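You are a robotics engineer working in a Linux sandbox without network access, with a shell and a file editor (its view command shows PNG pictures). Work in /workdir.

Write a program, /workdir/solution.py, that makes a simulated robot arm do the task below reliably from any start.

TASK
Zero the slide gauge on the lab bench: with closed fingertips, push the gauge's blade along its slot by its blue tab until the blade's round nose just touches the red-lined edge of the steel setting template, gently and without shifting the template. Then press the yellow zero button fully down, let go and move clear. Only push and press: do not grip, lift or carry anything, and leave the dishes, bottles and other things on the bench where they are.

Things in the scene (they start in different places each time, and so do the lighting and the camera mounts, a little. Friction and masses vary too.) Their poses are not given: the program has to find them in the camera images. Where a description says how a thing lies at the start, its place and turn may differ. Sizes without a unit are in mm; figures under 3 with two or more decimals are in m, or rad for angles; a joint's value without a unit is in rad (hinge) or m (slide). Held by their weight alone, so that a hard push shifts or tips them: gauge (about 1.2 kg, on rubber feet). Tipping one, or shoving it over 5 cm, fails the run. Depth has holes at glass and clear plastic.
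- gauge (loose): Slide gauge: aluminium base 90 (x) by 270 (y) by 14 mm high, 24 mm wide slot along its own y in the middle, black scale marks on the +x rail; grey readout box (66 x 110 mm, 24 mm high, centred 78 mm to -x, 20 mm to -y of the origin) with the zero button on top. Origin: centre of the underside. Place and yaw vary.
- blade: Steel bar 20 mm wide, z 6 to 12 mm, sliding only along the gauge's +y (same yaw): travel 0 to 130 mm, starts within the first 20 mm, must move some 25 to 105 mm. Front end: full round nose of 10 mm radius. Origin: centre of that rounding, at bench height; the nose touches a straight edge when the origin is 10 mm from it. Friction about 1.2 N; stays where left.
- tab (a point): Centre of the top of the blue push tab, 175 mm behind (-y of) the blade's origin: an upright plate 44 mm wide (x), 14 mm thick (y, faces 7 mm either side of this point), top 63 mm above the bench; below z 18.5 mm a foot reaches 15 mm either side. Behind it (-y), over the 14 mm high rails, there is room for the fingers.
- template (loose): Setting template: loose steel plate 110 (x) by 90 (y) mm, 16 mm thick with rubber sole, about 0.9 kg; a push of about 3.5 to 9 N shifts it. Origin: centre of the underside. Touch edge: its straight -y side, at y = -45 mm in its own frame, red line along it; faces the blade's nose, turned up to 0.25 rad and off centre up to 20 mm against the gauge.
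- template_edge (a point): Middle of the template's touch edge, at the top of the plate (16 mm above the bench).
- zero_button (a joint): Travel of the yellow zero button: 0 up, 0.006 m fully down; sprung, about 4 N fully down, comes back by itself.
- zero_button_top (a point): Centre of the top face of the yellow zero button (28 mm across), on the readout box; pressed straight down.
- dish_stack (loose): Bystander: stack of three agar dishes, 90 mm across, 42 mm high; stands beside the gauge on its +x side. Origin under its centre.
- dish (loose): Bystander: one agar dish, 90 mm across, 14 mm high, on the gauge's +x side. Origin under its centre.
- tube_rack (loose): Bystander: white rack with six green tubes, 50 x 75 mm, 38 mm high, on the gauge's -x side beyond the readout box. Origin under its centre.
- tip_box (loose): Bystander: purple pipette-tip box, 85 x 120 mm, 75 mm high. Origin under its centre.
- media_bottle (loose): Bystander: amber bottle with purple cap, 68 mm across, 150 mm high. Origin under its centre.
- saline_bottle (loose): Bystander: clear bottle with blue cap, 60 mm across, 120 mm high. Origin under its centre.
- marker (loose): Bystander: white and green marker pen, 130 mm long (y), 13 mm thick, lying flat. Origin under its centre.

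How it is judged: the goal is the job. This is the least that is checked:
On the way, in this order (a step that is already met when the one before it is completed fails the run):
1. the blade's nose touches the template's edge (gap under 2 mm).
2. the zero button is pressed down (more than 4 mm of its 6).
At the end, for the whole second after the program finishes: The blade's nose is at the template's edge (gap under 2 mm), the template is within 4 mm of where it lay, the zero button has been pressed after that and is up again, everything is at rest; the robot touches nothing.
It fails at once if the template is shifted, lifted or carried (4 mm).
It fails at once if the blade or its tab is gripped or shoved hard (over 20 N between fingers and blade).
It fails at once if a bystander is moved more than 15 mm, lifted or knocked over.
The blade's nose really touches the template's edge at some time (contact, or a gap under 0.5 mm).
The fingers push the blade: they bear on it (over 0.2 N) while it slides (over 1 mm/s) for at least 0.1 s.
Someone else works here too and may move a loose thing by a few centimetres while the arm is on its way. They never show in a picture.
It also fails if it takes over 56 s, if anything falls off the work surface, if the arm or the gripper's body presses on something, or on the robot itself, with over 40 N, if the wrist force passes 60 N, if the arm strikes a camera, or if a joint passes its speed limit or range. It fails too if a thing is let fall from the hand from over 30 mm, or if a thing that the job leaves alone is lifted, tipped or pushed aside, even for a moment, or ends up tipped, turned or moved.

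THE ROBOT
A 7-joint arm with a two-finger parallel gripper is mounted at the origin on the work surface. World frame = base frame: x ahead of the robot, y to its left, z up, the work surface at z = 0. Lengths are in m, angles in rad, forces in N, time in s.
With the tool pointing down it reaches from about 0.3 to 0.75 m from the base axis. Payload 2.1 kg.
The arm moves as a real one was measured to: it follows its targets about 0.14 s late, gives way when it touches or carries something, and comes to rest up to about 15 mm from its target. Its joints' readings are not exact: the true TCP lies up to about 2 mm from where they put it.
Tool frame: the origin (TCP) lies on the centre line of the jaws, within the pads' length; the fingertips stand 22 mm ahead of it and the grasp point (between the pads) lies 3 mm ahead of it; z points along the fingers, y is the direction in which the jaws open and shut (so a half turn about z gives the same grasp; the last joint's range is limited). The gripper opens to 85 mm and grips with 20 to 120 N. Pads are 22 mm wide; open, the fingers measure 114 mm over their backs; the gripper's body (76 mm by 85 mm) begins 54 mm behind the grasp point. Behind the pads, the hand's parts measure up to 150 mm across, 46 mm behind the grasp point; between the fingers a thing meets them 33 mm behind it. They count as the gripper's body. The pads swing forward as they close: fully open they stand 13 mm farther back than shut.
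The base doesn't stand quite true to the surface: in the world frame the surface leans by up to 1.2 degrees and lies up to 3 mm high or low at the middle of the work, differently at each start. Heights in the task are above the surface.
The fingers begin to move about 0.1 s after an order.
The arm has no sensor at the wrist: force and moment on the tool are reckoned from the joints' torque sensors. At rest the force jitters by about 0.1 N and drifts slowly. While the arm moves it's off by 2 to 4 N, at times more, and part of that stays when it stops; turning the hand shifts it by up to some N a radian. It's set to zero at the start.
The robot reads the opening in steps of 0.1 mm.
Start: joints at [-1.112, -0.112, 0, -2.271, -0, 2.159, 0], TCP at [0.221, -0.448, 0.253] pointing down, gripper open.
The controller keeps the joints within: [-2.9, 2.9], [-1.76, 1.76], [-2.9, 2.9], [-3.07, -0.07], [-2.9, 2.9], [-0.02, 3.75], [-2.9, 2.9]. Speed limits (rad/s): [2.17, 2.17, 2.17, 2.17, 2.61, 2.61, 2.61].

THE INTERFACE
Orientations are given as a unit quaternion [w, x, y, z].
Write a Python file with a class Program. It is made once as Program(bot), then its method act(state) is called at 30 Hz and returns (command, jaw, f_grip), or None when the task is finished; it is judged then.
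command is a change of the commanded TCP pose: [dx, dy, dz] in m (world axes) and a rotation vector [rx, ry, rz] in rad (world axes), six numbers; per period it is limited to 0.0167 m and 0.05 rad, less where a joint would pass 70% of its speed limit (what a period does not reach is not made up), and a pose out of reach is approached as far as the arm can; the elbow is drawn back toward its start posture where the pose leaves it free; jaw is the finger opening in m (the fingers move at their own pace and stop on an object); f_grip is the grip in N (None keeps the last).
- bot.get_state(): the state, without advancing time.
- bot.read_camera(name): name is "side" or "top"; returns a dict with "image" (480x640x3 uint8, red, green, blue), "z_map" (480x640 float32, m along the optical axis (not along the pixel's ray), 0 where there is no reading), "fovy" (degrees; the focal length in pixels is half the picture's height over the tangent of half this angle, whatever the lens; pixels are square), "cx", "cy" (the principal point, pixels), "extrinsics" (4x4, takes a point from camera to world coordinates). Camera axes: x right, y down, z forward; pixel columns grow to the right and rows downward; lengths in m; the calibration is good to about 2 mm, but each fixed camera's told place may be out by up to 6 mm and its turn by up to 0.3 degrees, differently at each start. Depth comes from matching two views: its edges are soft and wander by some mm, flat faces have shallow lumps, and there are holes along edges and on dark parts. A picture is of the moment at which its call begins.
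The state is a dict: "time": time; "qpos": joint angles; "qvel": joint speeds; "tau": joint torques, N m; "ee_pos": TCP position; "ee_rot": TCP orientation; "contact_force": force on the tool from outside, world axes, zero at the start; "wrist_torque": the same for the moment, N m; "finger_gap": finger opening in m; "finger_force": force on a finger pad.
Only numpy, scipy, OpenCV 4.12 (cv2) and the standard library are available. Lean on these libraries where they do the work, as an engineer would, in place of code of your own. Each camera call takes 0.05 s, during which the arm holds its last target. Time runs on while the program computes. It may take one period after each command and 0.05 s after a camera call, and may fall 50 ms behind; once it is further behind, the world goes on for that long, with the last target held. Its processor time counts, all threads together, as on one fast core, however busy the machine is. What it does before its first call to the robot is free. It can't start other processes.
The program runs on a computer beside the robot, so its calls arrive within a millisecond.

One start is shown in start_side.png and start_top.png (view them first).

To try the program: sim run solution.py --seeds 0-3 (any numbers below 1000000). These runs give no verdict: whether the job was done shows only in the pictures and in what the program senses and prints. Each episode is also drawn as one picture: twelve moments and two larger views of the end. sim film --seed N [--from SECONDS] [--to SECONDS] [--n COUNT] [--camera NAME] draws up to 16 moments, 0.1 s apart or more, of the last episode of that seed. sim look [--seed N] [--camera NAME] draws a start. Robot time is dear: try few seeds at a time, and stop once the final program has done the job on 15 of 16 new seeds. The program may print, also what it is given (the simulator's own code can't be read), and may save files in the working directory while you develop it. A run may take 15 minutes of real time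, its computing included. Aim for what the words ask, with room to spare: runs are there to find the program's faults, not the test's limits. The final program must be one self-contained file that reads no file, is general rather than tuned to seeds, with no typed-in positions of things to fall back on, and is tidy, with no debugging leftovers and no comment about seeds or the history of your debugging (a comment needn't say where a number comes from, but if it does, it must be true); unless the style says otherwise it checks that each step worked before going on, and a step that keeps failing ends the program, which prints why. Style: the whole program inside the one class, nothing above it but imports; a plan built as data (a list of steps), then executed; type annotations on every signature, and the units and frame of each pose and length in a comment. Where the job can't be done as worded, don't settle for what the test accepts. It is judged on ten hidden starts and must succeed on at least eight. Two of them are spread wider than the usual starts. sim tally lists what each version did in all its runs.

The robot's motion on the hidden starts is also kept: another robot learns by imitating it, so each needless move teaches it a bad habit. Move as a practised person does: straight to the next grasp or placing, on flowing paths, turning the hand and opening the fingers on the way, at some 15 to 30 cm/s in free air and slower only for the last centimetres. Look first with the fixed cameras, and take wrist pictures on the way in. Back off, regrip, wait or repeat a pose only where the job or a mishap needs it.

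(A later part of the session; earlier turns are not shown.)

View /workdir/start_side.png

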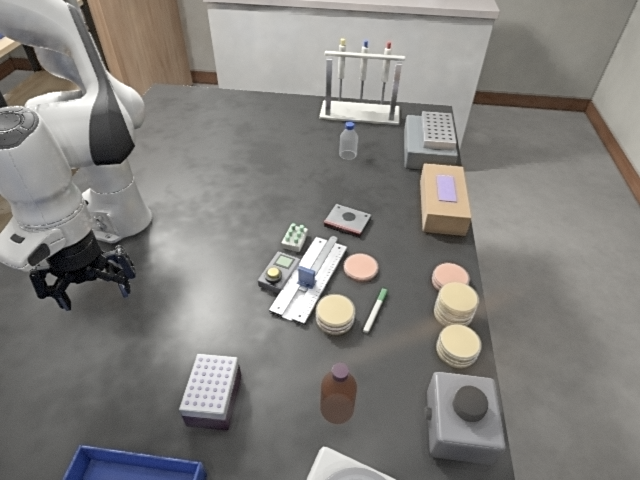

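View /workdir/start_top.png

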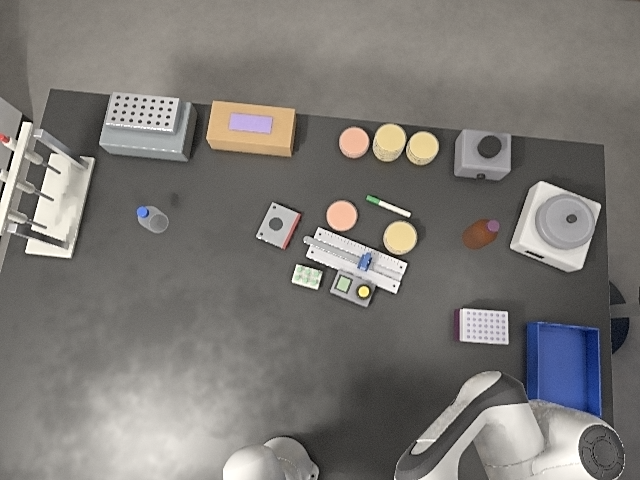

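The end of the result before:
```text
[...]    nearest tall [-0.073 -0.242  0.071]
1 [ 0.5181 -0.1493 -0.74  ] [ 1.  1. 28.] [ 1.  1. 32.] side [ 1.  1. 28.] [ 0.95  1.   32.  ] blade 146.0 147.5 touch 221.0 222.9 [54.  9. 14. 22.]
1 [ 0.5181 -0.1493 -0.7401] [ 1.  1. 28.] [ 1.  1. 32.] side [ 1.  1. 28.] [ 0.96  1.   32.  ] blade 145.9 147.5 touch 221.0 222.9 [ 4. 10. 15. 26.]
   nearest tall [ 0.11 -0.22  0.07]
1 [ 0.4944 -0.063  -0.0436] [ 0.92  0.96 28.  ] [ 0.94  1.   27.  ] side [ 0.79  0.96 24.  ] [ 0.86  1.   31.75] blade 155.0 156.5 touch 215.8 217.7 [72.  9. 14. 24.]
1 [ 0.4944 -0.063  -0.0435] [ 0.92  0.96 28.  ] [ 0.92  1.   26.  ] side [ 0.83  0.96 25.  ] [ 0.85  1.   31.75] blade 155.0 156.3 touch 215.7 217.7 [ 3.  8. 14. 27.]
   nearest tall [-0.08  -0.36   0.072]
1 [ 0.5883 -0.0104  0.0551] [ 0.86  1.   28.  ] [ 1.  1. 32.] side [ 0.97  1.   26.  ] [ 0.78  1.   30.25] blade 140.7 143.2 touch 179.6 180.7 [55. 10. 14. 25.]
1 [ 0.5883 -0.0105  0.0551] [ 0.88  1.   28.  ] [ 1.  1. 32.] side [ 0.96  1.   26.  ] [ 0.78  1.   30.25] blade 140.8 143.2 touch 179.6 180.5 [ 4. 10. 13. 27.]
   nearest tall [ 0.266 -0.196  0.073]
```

```bash
cd /workdir; cat > exp_tail.py <<'E'

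import pickle,time
Base=Program
class Program(Base):
    def __init__(s,bot):
        super().__init__(bot);s.gen=s.run();s.log=[];s.frames=[];s.ph='';s.info={}
    def act(s,st):
        s.st=st
        try: c=next(s.gen)
        except StopIteration:
            pickle.dump(dict(log=s.log,frames=s.frames,info=s.info),open('/workdir/data/e_%.3f.pkl'%s.info['g'][2],'wb'));return None
        s.log.append(dict(st,ph=s.ph,cmd=s.cp.copy(),crot=s.cr.as_quat()));return c,0.0,20
    def to(s,p,r):
        d=p-s.cp;d*=min(1,.0165/(np.linalg.norm(d)+1e-9));w=(r*s.cr.inv()).as_rotvec();w*=min(1,.049/(np.linalg.norm(w)+1e-9))
        s.cp=s.cp+d;s.cr=Rotation.from_rotvec(w)*s.cr;return np.r_[d,w]
    def grab(s):
        s.frames.append((s.bot.get_state()['time'],s.bot.read_camera('top'),s.bot.read_camera('side')))
    def move(s,pts,r,T,cam=()):
        b=BPoly(np.array([s.cp]+pts)[:,None],[0,1]);sl=Slerp([0,1],Rotation.concatenate([s.cr,r]));t0=s.bot.get_state()['time'];cam=list(cam)
        while True:
            u=min(1,(s.st['time']+1/30-t0)/T);u=max(u,0);e=u*u*(3-2*u)
            if cam and u>cam[0]: cam.pop(0);s.grab()
            yield s.to(b(e),sl(e))
            if u>=1:break
    def hold(s,n):
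        for _ in range(n): yield np.zeros(6)
    def run(s):
        s.cp=s.st['ee_pos'].copy();s.cr=Rotation.from_quat(s.st['ee_rot'],scalar_first=True)
        s.grab()
        v=s._snap('top');sd=s._snap('side')
        g=s._refine(v,s.gauge_edges,s._search(v,s.gauge_edges,s._gauge_guesses(v)[0],.03,.24))[0]
        def tpl(v): return s._refine(v,s.template_edges,s._search(v,s.template_edges,np.r_[s._place(g,[0,.26,0])[:2],g[2]],.08,.4))
        q=tpl(v)[0];q2=tpl(sd)[0];off=np.r_[(q2-q)[:2]/2,0];pl=(v['plane']+sd['plane'])/2;n=s._nose(v,g,.13,.16)
        def W(p):
            p=s._place(g,p)+off;return p+[0,0,pl@[p[0]-.55,p[1],1]]
        Rg=Rotation.from_euler('z',g[2]);Rd=Rg*Rotation.from_euler('z',-np.pi/2)*Rotation.from_euler('x',np.pi);tl=.26
        Rp=Rg*Rotation.from_euler('x',tl)*Rg.inv()*Rd
        lead=.022*np.sin(tl)+.011*np.cos(tl);h=.04+.022
        y0=n-.182-lead;y1=s._touch_point(g,q)-.182-lead
        s.info=dict(g=g,q=q,off=off,pl=pl,n=n,y0=y0,y1=y1,org=W([0,0,0]),ax=W([0,1,0])-W([0,0,0]));print(s.info)
        s.ph='app';a=W([0,y0-.02,h])
        yield from s.move([(s.cp+a)/2*[1,1,0]+[0,0,.25],W([0,y0-.05,.22]),W([0,y0-.04,h+.02]),a],Rp,2.6,(.3,.6,.8))
        s.ph='h1';yield from s.hold(12);s.grab()
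        v=s._snap('top');r=tpl(v);print('tpl now',r,r[0]-q);y1=s._touch_point(g,r[0])-.182-lead;s.info['y1']=y1
        print('gauge now',s._refine(v,s.gauge_edges,g))
        s.ph='push';y=y0-.02
        yc=lambda:(s.st['ee_pos']-s.info['org'])@s.info['ax'];k=0;gr=0
        while yc()<y1+.007 and y<y1+.03:
            y+=np.clip((y1-.012-yc())*1.5,.004,.03)/30
            if gr==0 and yc()>y1-.015: gr=1;s.grab()
            yield s.to(W([0,y,h]),Rp)
        s.ph='h2';yield from s.hold(12);s.grab();s.ph='tob'
        b=W(s.BUTTON_TOP+[0,0,.022])
        yield from s.move([W([0,y-.04,h]),W([-.02,y-.05,h+.04]),b+[0,0,.05],b+[0,0,.015]],Rd,1.6)
        s.ph='h3';yield from s.hold(8);s.grab();s.ph='press';f0=s.st['contact_force'][2];s.info['b']=b
        while s.st['contact_force'][2]-f0<14 and s.cp[2]>b[2]-.04: yield s.to(s.cp-[0,0,.015/30],Rd)
        s.ph='h4';yield from s.hold(8);s.grab();s.ph='up'
        yield from s.move([b+[0,0,.1]],Rd,.8)
        yield from s.hold(8);s.grab()
E
cat solution.py exp_tail.py > exp.py; sim run exp.py --seeds 0-2; ls data pics
```

```text
seed 0: ran (23.39 s, 0.07 s of it while the program computed)
  peaks (forces smoothed over 0.04 s; joint_speed as a share of its limit): {'wrist_N': 14.4, 'joint_speed': 0.44}
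  printed:
    {'g': array([ 0.51485823, -0.11303875, -0.53775515]), 'q': array([ 0.66545227,  0.10838868, -0.51155416]), 'off': array([-0.00351069, -0.00173489,  0.        ]), 'pl': array([-0.00230835,  0.01330343,  0.0058136 ]), 'n': np.float64(0.15140128821870566), 'y0': np.float64(-0.04688477368240139), 'y1': np.float64(0.013588764246680412), 'org': array([ 0.51134754, -0.11477364,  0.00437594]), 'ax': array([0.51220927, 0.85886068, 0.01024344])}
    tpl now (array([ 0.66547277,  0.10836611, -0.51077956]), np.float64(0.9375), np.float64(1.0), np.float64(27.0)) [ 2.05006616e-05 -2.25707344e-05  7.74603066e-04]
    gauge now (array([ 0.514922  , -0.1129498 , -0.53353351]), np.float64(0.9117647058823529), np.float64(0.4594594594594595), np.float64(14.0))
seed 1: ran (24.46 s, 0.17 s of it while the program computed)
  peaks (forces smoothed over 0.04 s; joint_speed as a share of its limit): {'wrist_N': 15.38, 'joint_speed': 0.47}
  printed:
    {'g': array([0.61438773, 0.0431155 , 0.22459259]), 'q': array([0.54989682, 0.31302847, 0.25023364]), 'off': array([ 0.00337026, -0.00416656,  0.        ]), 'pl': array([-0.01794221,  0.00162726, -0.00083022]), 'n': np.float64(0.14055534854690296), 'y0': np.float64(-0.057730713354204086), 'y1': np.float64(0.024263416062016995), 'org': array([ 0.61775799,  0.03894894, -0.00198257]), 'ax': array([-0.2227092 ,  0.97488492,  0.00558228])}
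    tpl now (array([0.54992702, 0.313026  , 0.24989696]), np.float64(0.9875), np.float64(1.0), np.float64(31.06698729810778)) [ 3.01946328e-05 -2.46777634e-06 -3.36680805e-04]
    gauge now (array([0.61421691, 0.04247796, 0.22410045]), np.float64(1.0), np.float64(0.44594594594594594), np.float64(14.0))
seed 2: ran (23.07 s, 0.06 s of it while the program computed)
  peaks (forces smoothed over 0.04 s; joint_speed as a share of its limit): {'wrist_N': 15.23, 'joint_speed': 0.47}
  printed:
    {'g': array([ 0.57654625, -0.05900678, -0.23117378]), 'q': array([ 0.64205373,  0.17885603, -0.34227327]), 'off': array([-0.0009023 ,  0.00052921,  0.        ]), 'pl': array([0.0075421 , 0.01454244, 0.00112558]), 'n': np.float64(0.1478758053332224), 'y0': np.float64(-0.050410256567884656), 'y1': np.float64(-0.006049284149506413), 'org': array([ 5.75643945e-01, -5.84775650e-02,  4.68583854e-04]), 'ax': array([0.22912024, 0.97339813, 0.01588364])}
    tpl now (array([ 0.64205742,  0.17883354, -0.3422296 ]), np.float64(1.0), np.float64(1.0), np.float64(32.0)) [ 3.69133952e-06 -2.24946324e-05  4.36724571e-05]
    gauge now (array([ 0.57643463, -0.05845626, -0.23079567]), np.float64(1.0), np.float64(0.44594594594594594), np.float64(14.0))
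seed 0 drawn, picture: /workdir/pics/film_11_0.png
seed 1 drawn, picture: /workdir/pics/film_11_1.png
seed 2 drawn, picture: /workdir/pics/film_11_2.png
3 run
data:
avg.npz
c1799215771925215270.pkl
c1799215771952896107.pkl
c1799215771953598829.pkl
c1799215772376729617.pkl
c1799215777123399678.pkl
c1799215777161489179.pkl
c1799215777344177339.pkl
c1799215778353096020.pkl
e_-0.231.pkl
e_-0.538.pkl
e_0.225.pkl

pics:
d.png
film_11_0.png
film_11_1.png
film_11_2.png
m.png
o0.png
o1.png
```

```bash
cd /workdir; python3 -c "import matplotlib;print(matplotlib.__version__)"; cat > pl.py <<'E'
import numpy as np,cv2
def panel(series,title,w=900,h=300):
    im=np.full((h,w,3),255,'uint8');xs=np.concatenate([s[0] for s in series]);ys=np.concatenate([s[1] for s in series])
    x0,x1,y0,y1=xs.min(),xs.max()+1e-9,ys.min(),ys.max()+1e-9
    fx=lambda x:40+(x-x0)/(x1-x0)*(w-50);fy=lambda y:h-20-(y-y0)/(y1-y0)*(h-40)
    def ticks(a,b):
        s=10**np.floor(np.log10((b-a)/4));s*=5 if (b-a)/s>25 else 2 if (b-a)/s>12 else 1;return np.arange(np.ceil(a/s)*s,b,s)
    for t in ticks(x0,x1):cv2.line(im,(int(fx(t)),0),(int(fx(t)),h),(225,)*3);cv2.putText(im,'%g'%round(t,3),(int(fx(t)),h-4),0,.4,0)
    for t in ticks(y0,y1):cv2.line(im,(0,int(fy(t))),(w,int(fy(t))),(225,)*3);cv2.putText(im,'%g'%round(t,3),(0,int(fy(t))),0,.4,0)
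    for s,c in zip(series,[(0,0,220),(0,150,0),(220,0,0),(0,0,0),(200,0,200),(0,160,220),(160,160,0)]*5):cv2.polylines(im,[(np.c_[fx(s[0]),fy(s[1])]*16).astype('int32')],False,c,1,cv2.LINE_AA,4)
    cv2.putText(im,title,(60,14),0,.5,0);return im
E
cat > a1.py <<'E'
import pickle,glob,numpy as np,cv2
from pl import panel
cols=[]
for fn in sorted(glob.glob('data/e_*.pkl')):
    d=pickle.load(open(fn,'rb'));L=d['log'];I=d['info'];A=lambda k:np.array([l[k] for l in L]);t=A('time');ph=A('ph');ax=I['ax'];Rm=np.array([[ax[1],-ax[0],0],ax,[0,0,1]]).T
    p=(A('ee_pos')-I['org'])@Rm*1e3;c=(A('cmd')-I['org'])@Rm*1e3;F=A('contact_force')@Rm;m=np.isin(ph,['h1','push','h2']);b=np.isin(ph,['h3','press','h4']);W=640
    print(I['y0']-I['y1'])
    cols.append(np.vstack([panel([(t[m],(c-p)[m,i]) for i in range(3)],'cmd-pos '+fn,W),panel([(t[m],F[m,i]) for i in range(3)],'F vs t',W),panel([(p[m,1]-I['y1']*1e3,F[m,i]) for i in range(3)],'F vs y-y1',W),panel([(t[m][1:],np.diff(p[m,1])/np.diff(t[m]))],'vy',W),panel([(p[b,2]-(I['b']-I['org'])[2]*1e3,F[b,i]) for i in range(3)],'button F vs z',W),panel([(t[b],(c-p)[b,i]) for i in range(3)],'button cmd-pos',W)]))
cv2.imwrite('pics/a.png',np.hstack(cols))
E
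python3 a1.py
```

View /workdir/pics/a.png

View /workdir/pics/film_11_1.png

```text
-0.0443407572598471
-0.06045039096390481
-0.08198381028167967
Traceback (most recent call last):
  File "<string>", line 1, in <module>
    import matplotlib;print(matplotlib.__version__)
    ^^^^^^^^^^^^^^^^^
ModuleNotFoundError: No module named 'matplotlib'
```

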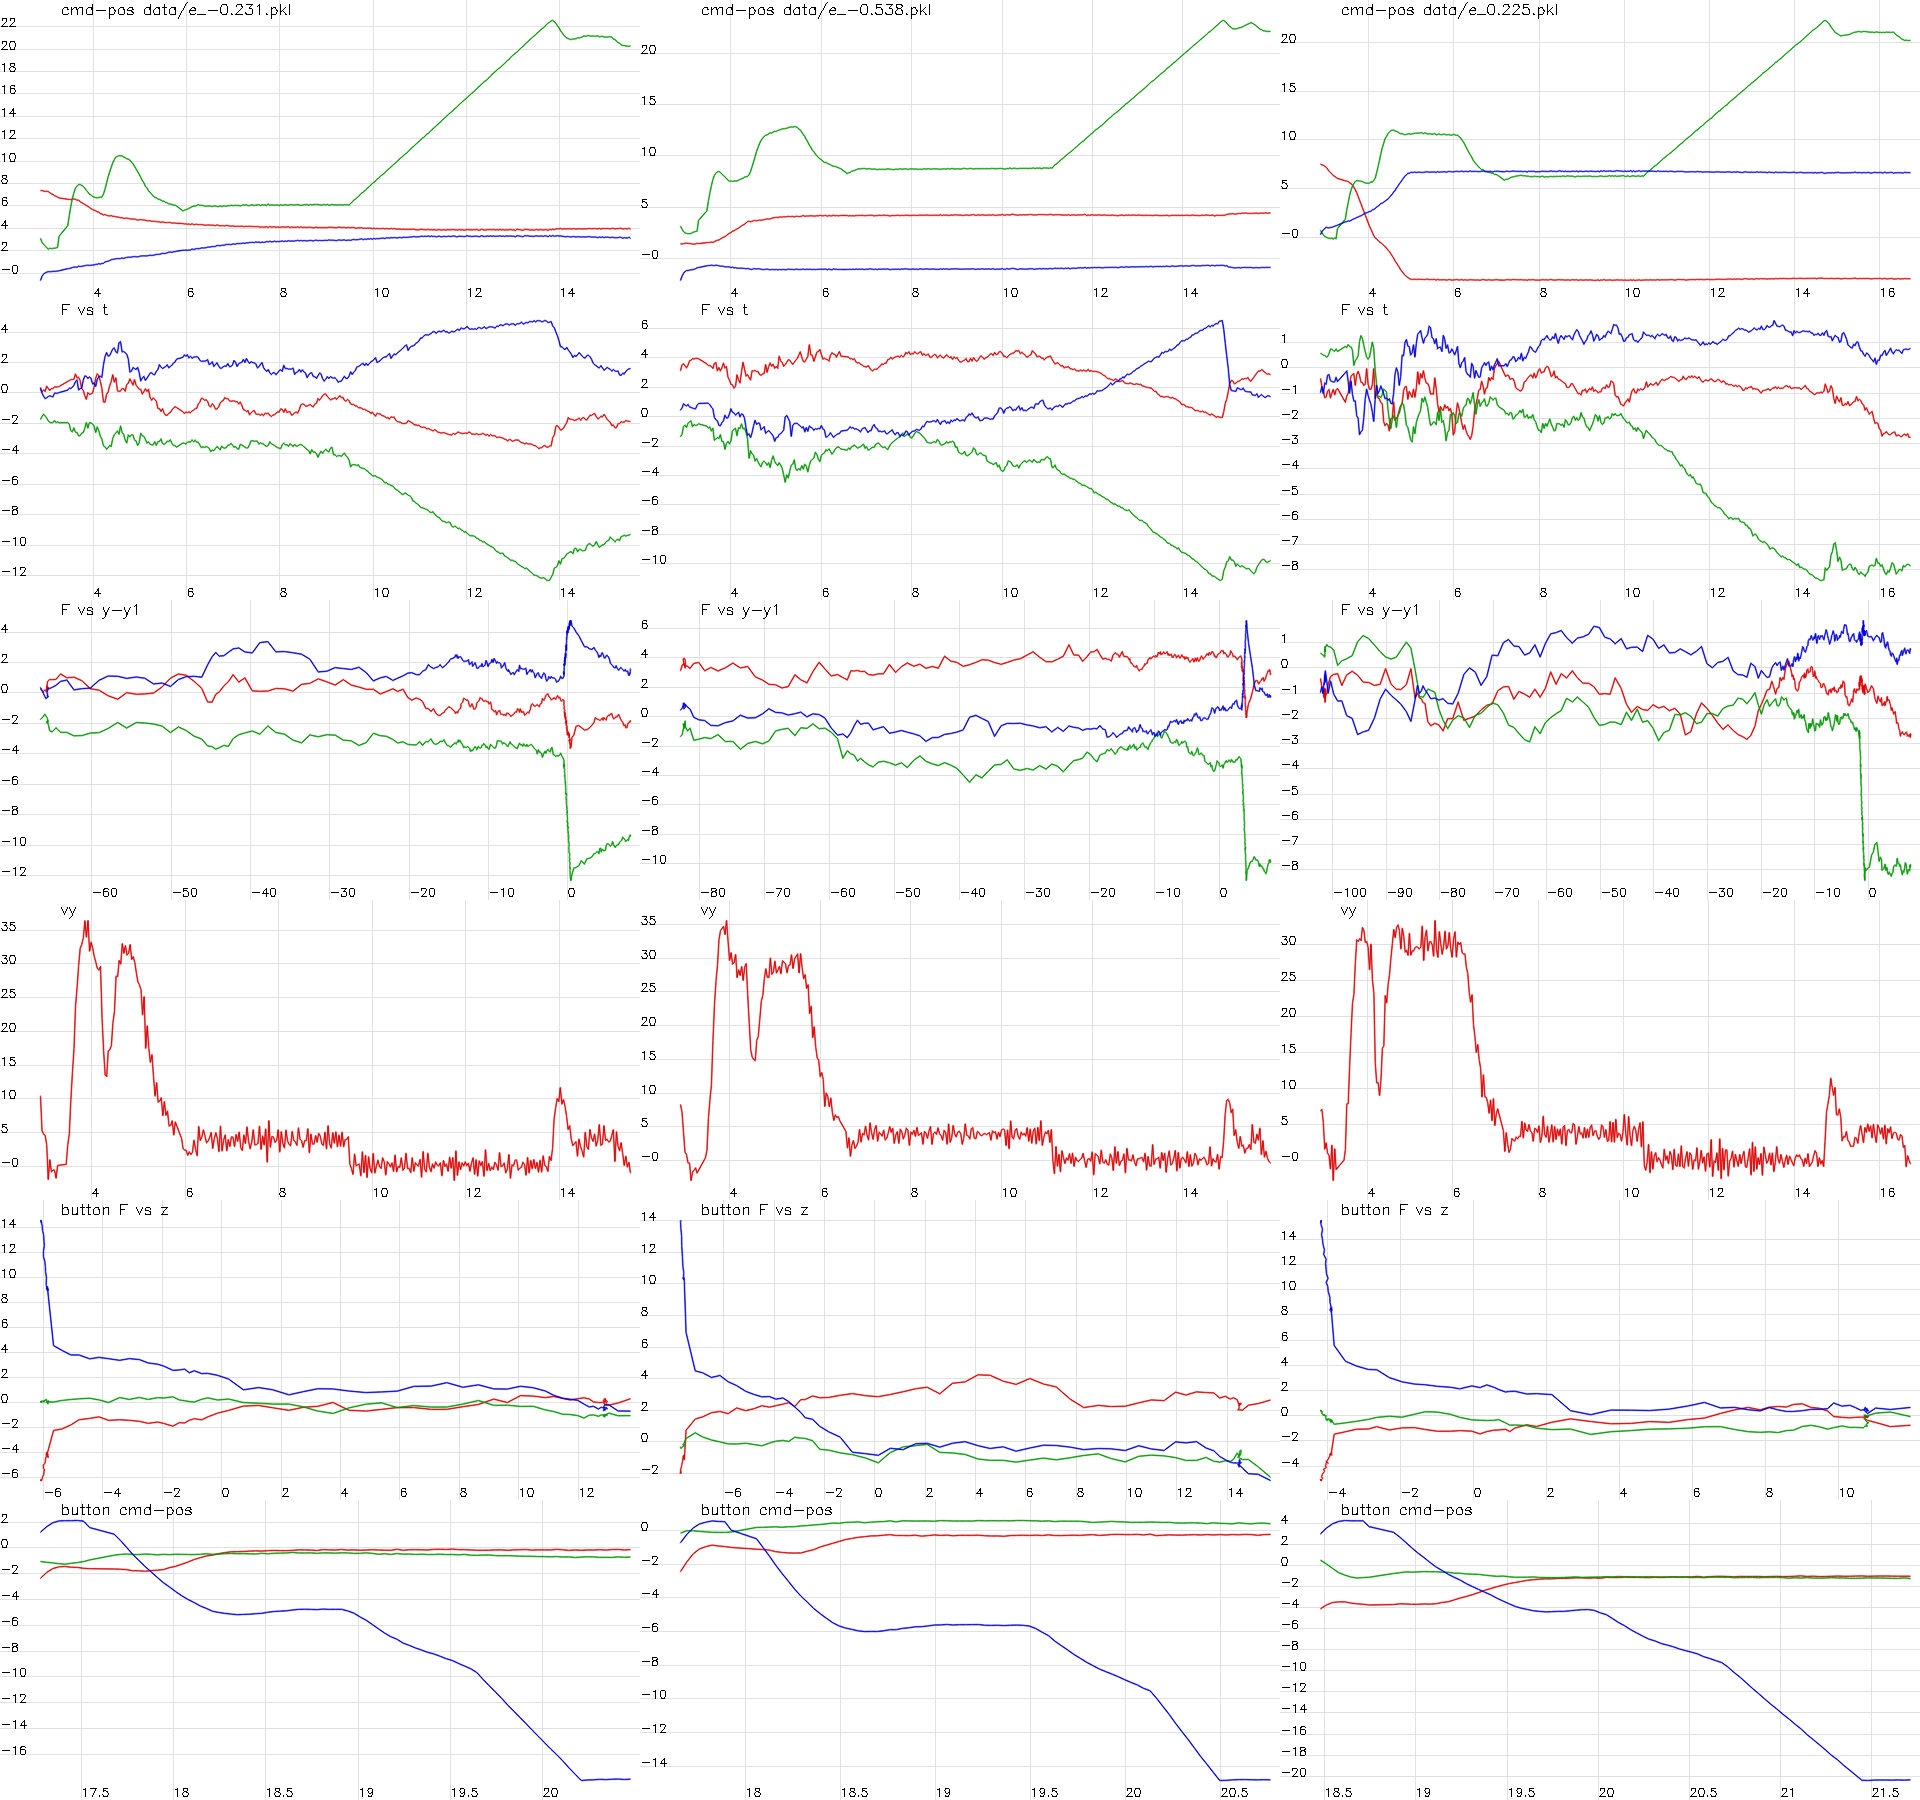

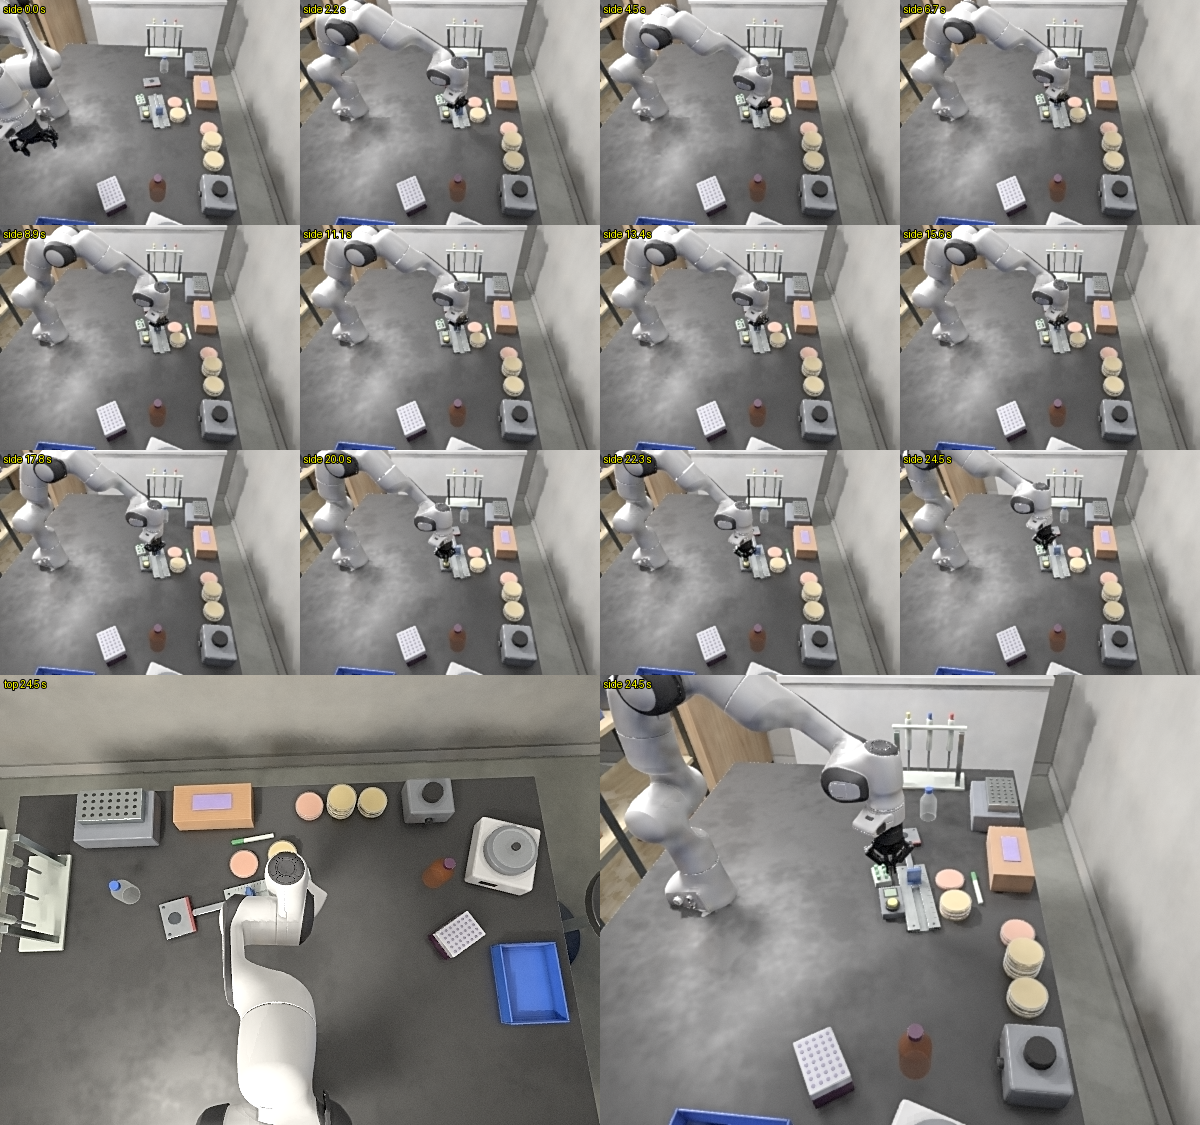

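```bash
cd /workdir; cat > a2.py <<'E'
import pickle,glob,numpy as np,cv2,solution
class B:
    def read_camera(s,n):return s.f[1 if n=='top' else 2]
rows=[]
for fn in sorted(glob.glob('data/e_*.pkl')):
    d=pickle.load(open(fn,'rb'));L=d['log'];I=d['info'];A=lambda k:np.array([l[k] for l in L]);t=A('time');y=(A('ee_pos')-I['org'])@I['ax']
    vy=np.array([y[min(i+6,len(y)-1)]-y[i] for i in range(len(y))]);k=np.flatnonzero((A('ph')=='push')&(vy<.0002)&(y>I['y1']-.008))[0];print('stall y',y[k+2]*1e3)
    b=B();p=solution.Program(b);g=I['g'];q=I['q'];r=[[],[]]
    for b.f in d['frames']:
        v=p._snap('top');s=p._snap('side');G=p._refine(v,p.gauge_edges,g);Q=p._refine(v,p.template_edges,p._search(v,p.template_edges,q,.03,.1));GS=p._refine(s,p.gauge_edges,g+2*I['off']);n=p._nose(v,g,.13,p._touch_point(g,Q[0])+.004);gap=p._touch_point(g,Q[0])-(n or 0)
        print('%.1f'%b.f[0],np.round(G[1:],2),np.round((G[0]-g)*1e3,1),np.round(Q[1:],2),np.round((Q[0]-q)*1e3,1),'side',np.round(GS[1:],2),'gap %.2f pred %.2f'%(gap*1e3,(gap+np.interp(b.f[0],t,y))*1e3))
        for j,w in enumerate((v,s)):
            X,Y=np.meshgrid(np.arange(-.14,.1,.0012),np.arange(.35,-.16,-.0012));P=p._place(g,np.dstack([X,Y,0*X+.014]));im=p._sample(w,'image',P).copy();im[p._sample(w,'clear',P)==0,2]=255;r[j].append(im[::1,:,::-1])
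    rows+=[np.hstack(r[0])]
    if len(rows)==3:rows+=[np.hstack(r[1])]
cv2.imwrite('pics/a.png',np.vstack(rows))
E
python3 a2.py
```

View /workdir/pics/a.png

```text
stall y -6.624996205442111
0.0 [ 1.  1. 28.] [0.  0.  0.2] [ 1.  1. 32.] [-0.  -0.   0.1] side [ 0.82  1.   25.  ] gap 44.36 pred -412.19
1.0 [ 1.  1. 28.] [-0.1  0.1 -0.1] [ 0.98  1.   31.  ] [-0.2 -0.  -2.2] side [ 0.86  1.   24.  ] gap 44.91 pred -306.47
1.8 [ 1.    0.53 14.  ] [0.1 0.1 3.1] [ 0.98  1.   31.  ] [-0.2 -0.  -2.2] side [ 0.88  0.91 23.  ] gap 45.14 pred -88.60
2.3 [ 1.    0.46 14.  ] [-0.3  0.2 -0.2] [ 0.98  1.   31.  ] [-0.2 -0.1 -2.7] side [ 0.89  0.84 19.  ] gap 45.15 pred -38.88
3.3 [ 1.    0.45 14.  ] [-0.1  0.5  0.3] [ 1.  1. 32.] [-0.  -0.  -0.3] side [ 0.83  0.81 14.  ] gap 44.47 pred -27.32
5.8 [1.   0.27 6.  ] [0.1 0.5 1.7] [ 1.  1. 32.] [-0.  -0.  -0.1] side [ 0.87  0.7  14.  ] gap 12.86 pred -8.09
15.5 [0. 0. 0.] [0. 0. 0.] [ 1.  1. 32.] [  2.4   7.1 -19.7] side [ 0.98  0.61 14.  ] gap -0.51 pred 1.20
17.5 [ 1.   0.5 16. ] [0.5 0.1 1.3] [ 1.    0.96 32.  ] [  2.4   7.2 -21.8] side [ 0.9   0.95 27.  ] gap 199.92 pred 152.09
20.5 [ 1.    0.58 21.  ] [ 0.1  0.2 -0.1] [ 1.  1. 32.] [  2.4   7.1 -20.5] side [ 0.9   0.95 27.  ] gap -0.42 pred -49.08
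21.7 [ 1.    0.34 11.  ] [0.9 0.3 3.2] [ 1.    0.96 32.  ] [  2.4   7.2 -21.7] side [ 0.86  0.96 25.  ] gap 199.90 pred 152.95
stall y 16.936608207155896
0.0 [ 0.92  1.   28.  ] [ 0.  -0.   0.1] [ 0.95  1.   28.  ] [ 0.  -0.   0.5] side [ 0.76  1.   26.  ] gap 60.41 pred -371.95
1.0 [ 0.92  1.   28.  ] [ 0. -0. -0.] [ 0.94  1.   27.  ] [ 0.  -0.  -0.5] side [ 0.76  1.   26.  ] gap 60.46 pred -272.32
1.8 [ 0.88  0.57 14.  ] [ 0.3 -0.1  6.5] [ 0.95  1.   28.  ] [ 0.  -0.  -0.4] side [ 0.77  1.   27.  ] gap 60.42 pred -71.65
2.3 [ 0.89  0.5  14.  ] [ 0.2 -0.   5.4] [ 0.95  1.   28.  ] [ 0.  -0.   0.3] side [ 0.79  0.99 28.  ] gap 60.45 pred -22.08
3.3 [ 0.89  0.49 14.  ] [0.1 0.1 4.9] [ 0.94  1.   27.  ] [-0.  -0.  -0.2] side [ 0.78  1.   28.  ] gap 60.45 pred -8.57
6.4 [1.   0.23 7.  ] [ 0.3 -0.1  0.1] [ 0.95  1.   28.  ] [ 0.  -0.   0.1] side [ 0.87  0.91 28.  ] gap 17.45 pred 16.19
16.0 [1.   0.23 3.  ] [ 0.4 -0.3  1.5] [ 0.96  1.   29.  ] [  2.5   2.6 -20.6] side [ 0.89  0.88 28.  ] gap 0.46 pred 21.79
17.9 [ 0.88  0.7  21.  ] [ 0.1 -0.   2.5] [ 0.96  1.   29.  ] [  2.5   2.6 -20.5] side [ 0.8  1.  28. ] gap 0.48 pred -48.62
20.8 [ 0.91  0.86 25.  ] [ 0.2 -0.   2.5] [ 0.96  1.   29.  ] [  2.5   2.6 -20.8] side [ 0.84  0.95 28.  ] gap 0.62 pred -49.41
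22.0 [ 0.87  0.61 18.  ] [0.1 0.  3.5] [ 0.96  1.   29.  ] [  2.5   2.6 -21.4] side [ 0.78  1.   27.  ] gap 0.57 pred -47.75
stall y 22.574756723724374
0.0 [ 0.99  0.96 28.  ] [0.  0.  0.1] [ 0.98  1.   30.07] [-0.  -0.   0.2] side [ 0.97  1.   28.  ] gap 81.98 pred -303.32
1.0 [ 1.    0.96 28.  ] [0.  0.  0.1] [ 0.98  1.   30.07] [-0. -0.  0.] side [ 0.97  1.   28.  ] gap 82.02 pred -223.76
1.8 [ 1.    0.55 14.  ] [ 0.4 -0.5  4.7] [ 0.99  1.   31.07] [-0.  -0.   0.4] side [ 0.98  0.65 14.  ] gap 82.07 pred -49.71
2.3 [ 1.    0.46 14.  ] [ 0.1 -0.6  1.2] [ 0.98  1.   30.07] [-0.  -0.   0.4] side [ 1.    0.45 14.  ] gap 82.06 pred -6.07
3.3 [ 1.    0.45 14.  ] [ 0.3 -0.5  3. ] [ 0.98  1.   30.07] [ 0.  -0.  -0.2] side [ 1.    0.42 14.  ] gap 82.01 pred 4.70
7.0 [1.   0.14 3.  ] [-0.1  0.5 -3.7] [ 0.98  1.   30.07] [-0.  -0.  -0.3] side [ 0.98  0.59 14.  ] gap 12.26 pred 21.62
16.7 [1.   0.31 9.  ] [-0.8  0.4  1.6] [ 0.99  1.   31.07] [-2.1  8.3  5.6] side [ 0.98  0.68 14.  ] gap 0.04 pred 32.20
18.7 [1.   0.28 7.  ] [ 0.8 -0.5  2.6] [ 0.99  1.   31.07] [-2.2  8.3  5.5] side [ 1.    0.77 21.  ] gap 0.07 pred -48.39
21.7 [1.   0.34 9.  ] [ 0.7 -0.3  2. ] [ 0.99  1.   31.07] [-2.2  8.3  5.4] side [ 1.    0.72 21.  ] gap 0.08 pred -48.51
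22.9 [1.   0.18 2.  ] [ 0.6 -0.6 -0.5] [ 0.99  1.   31.07] [-2.2  8.3  5.7] side [ 0.97  0.82 21.  ] gap 0.10 pred -47.81
```

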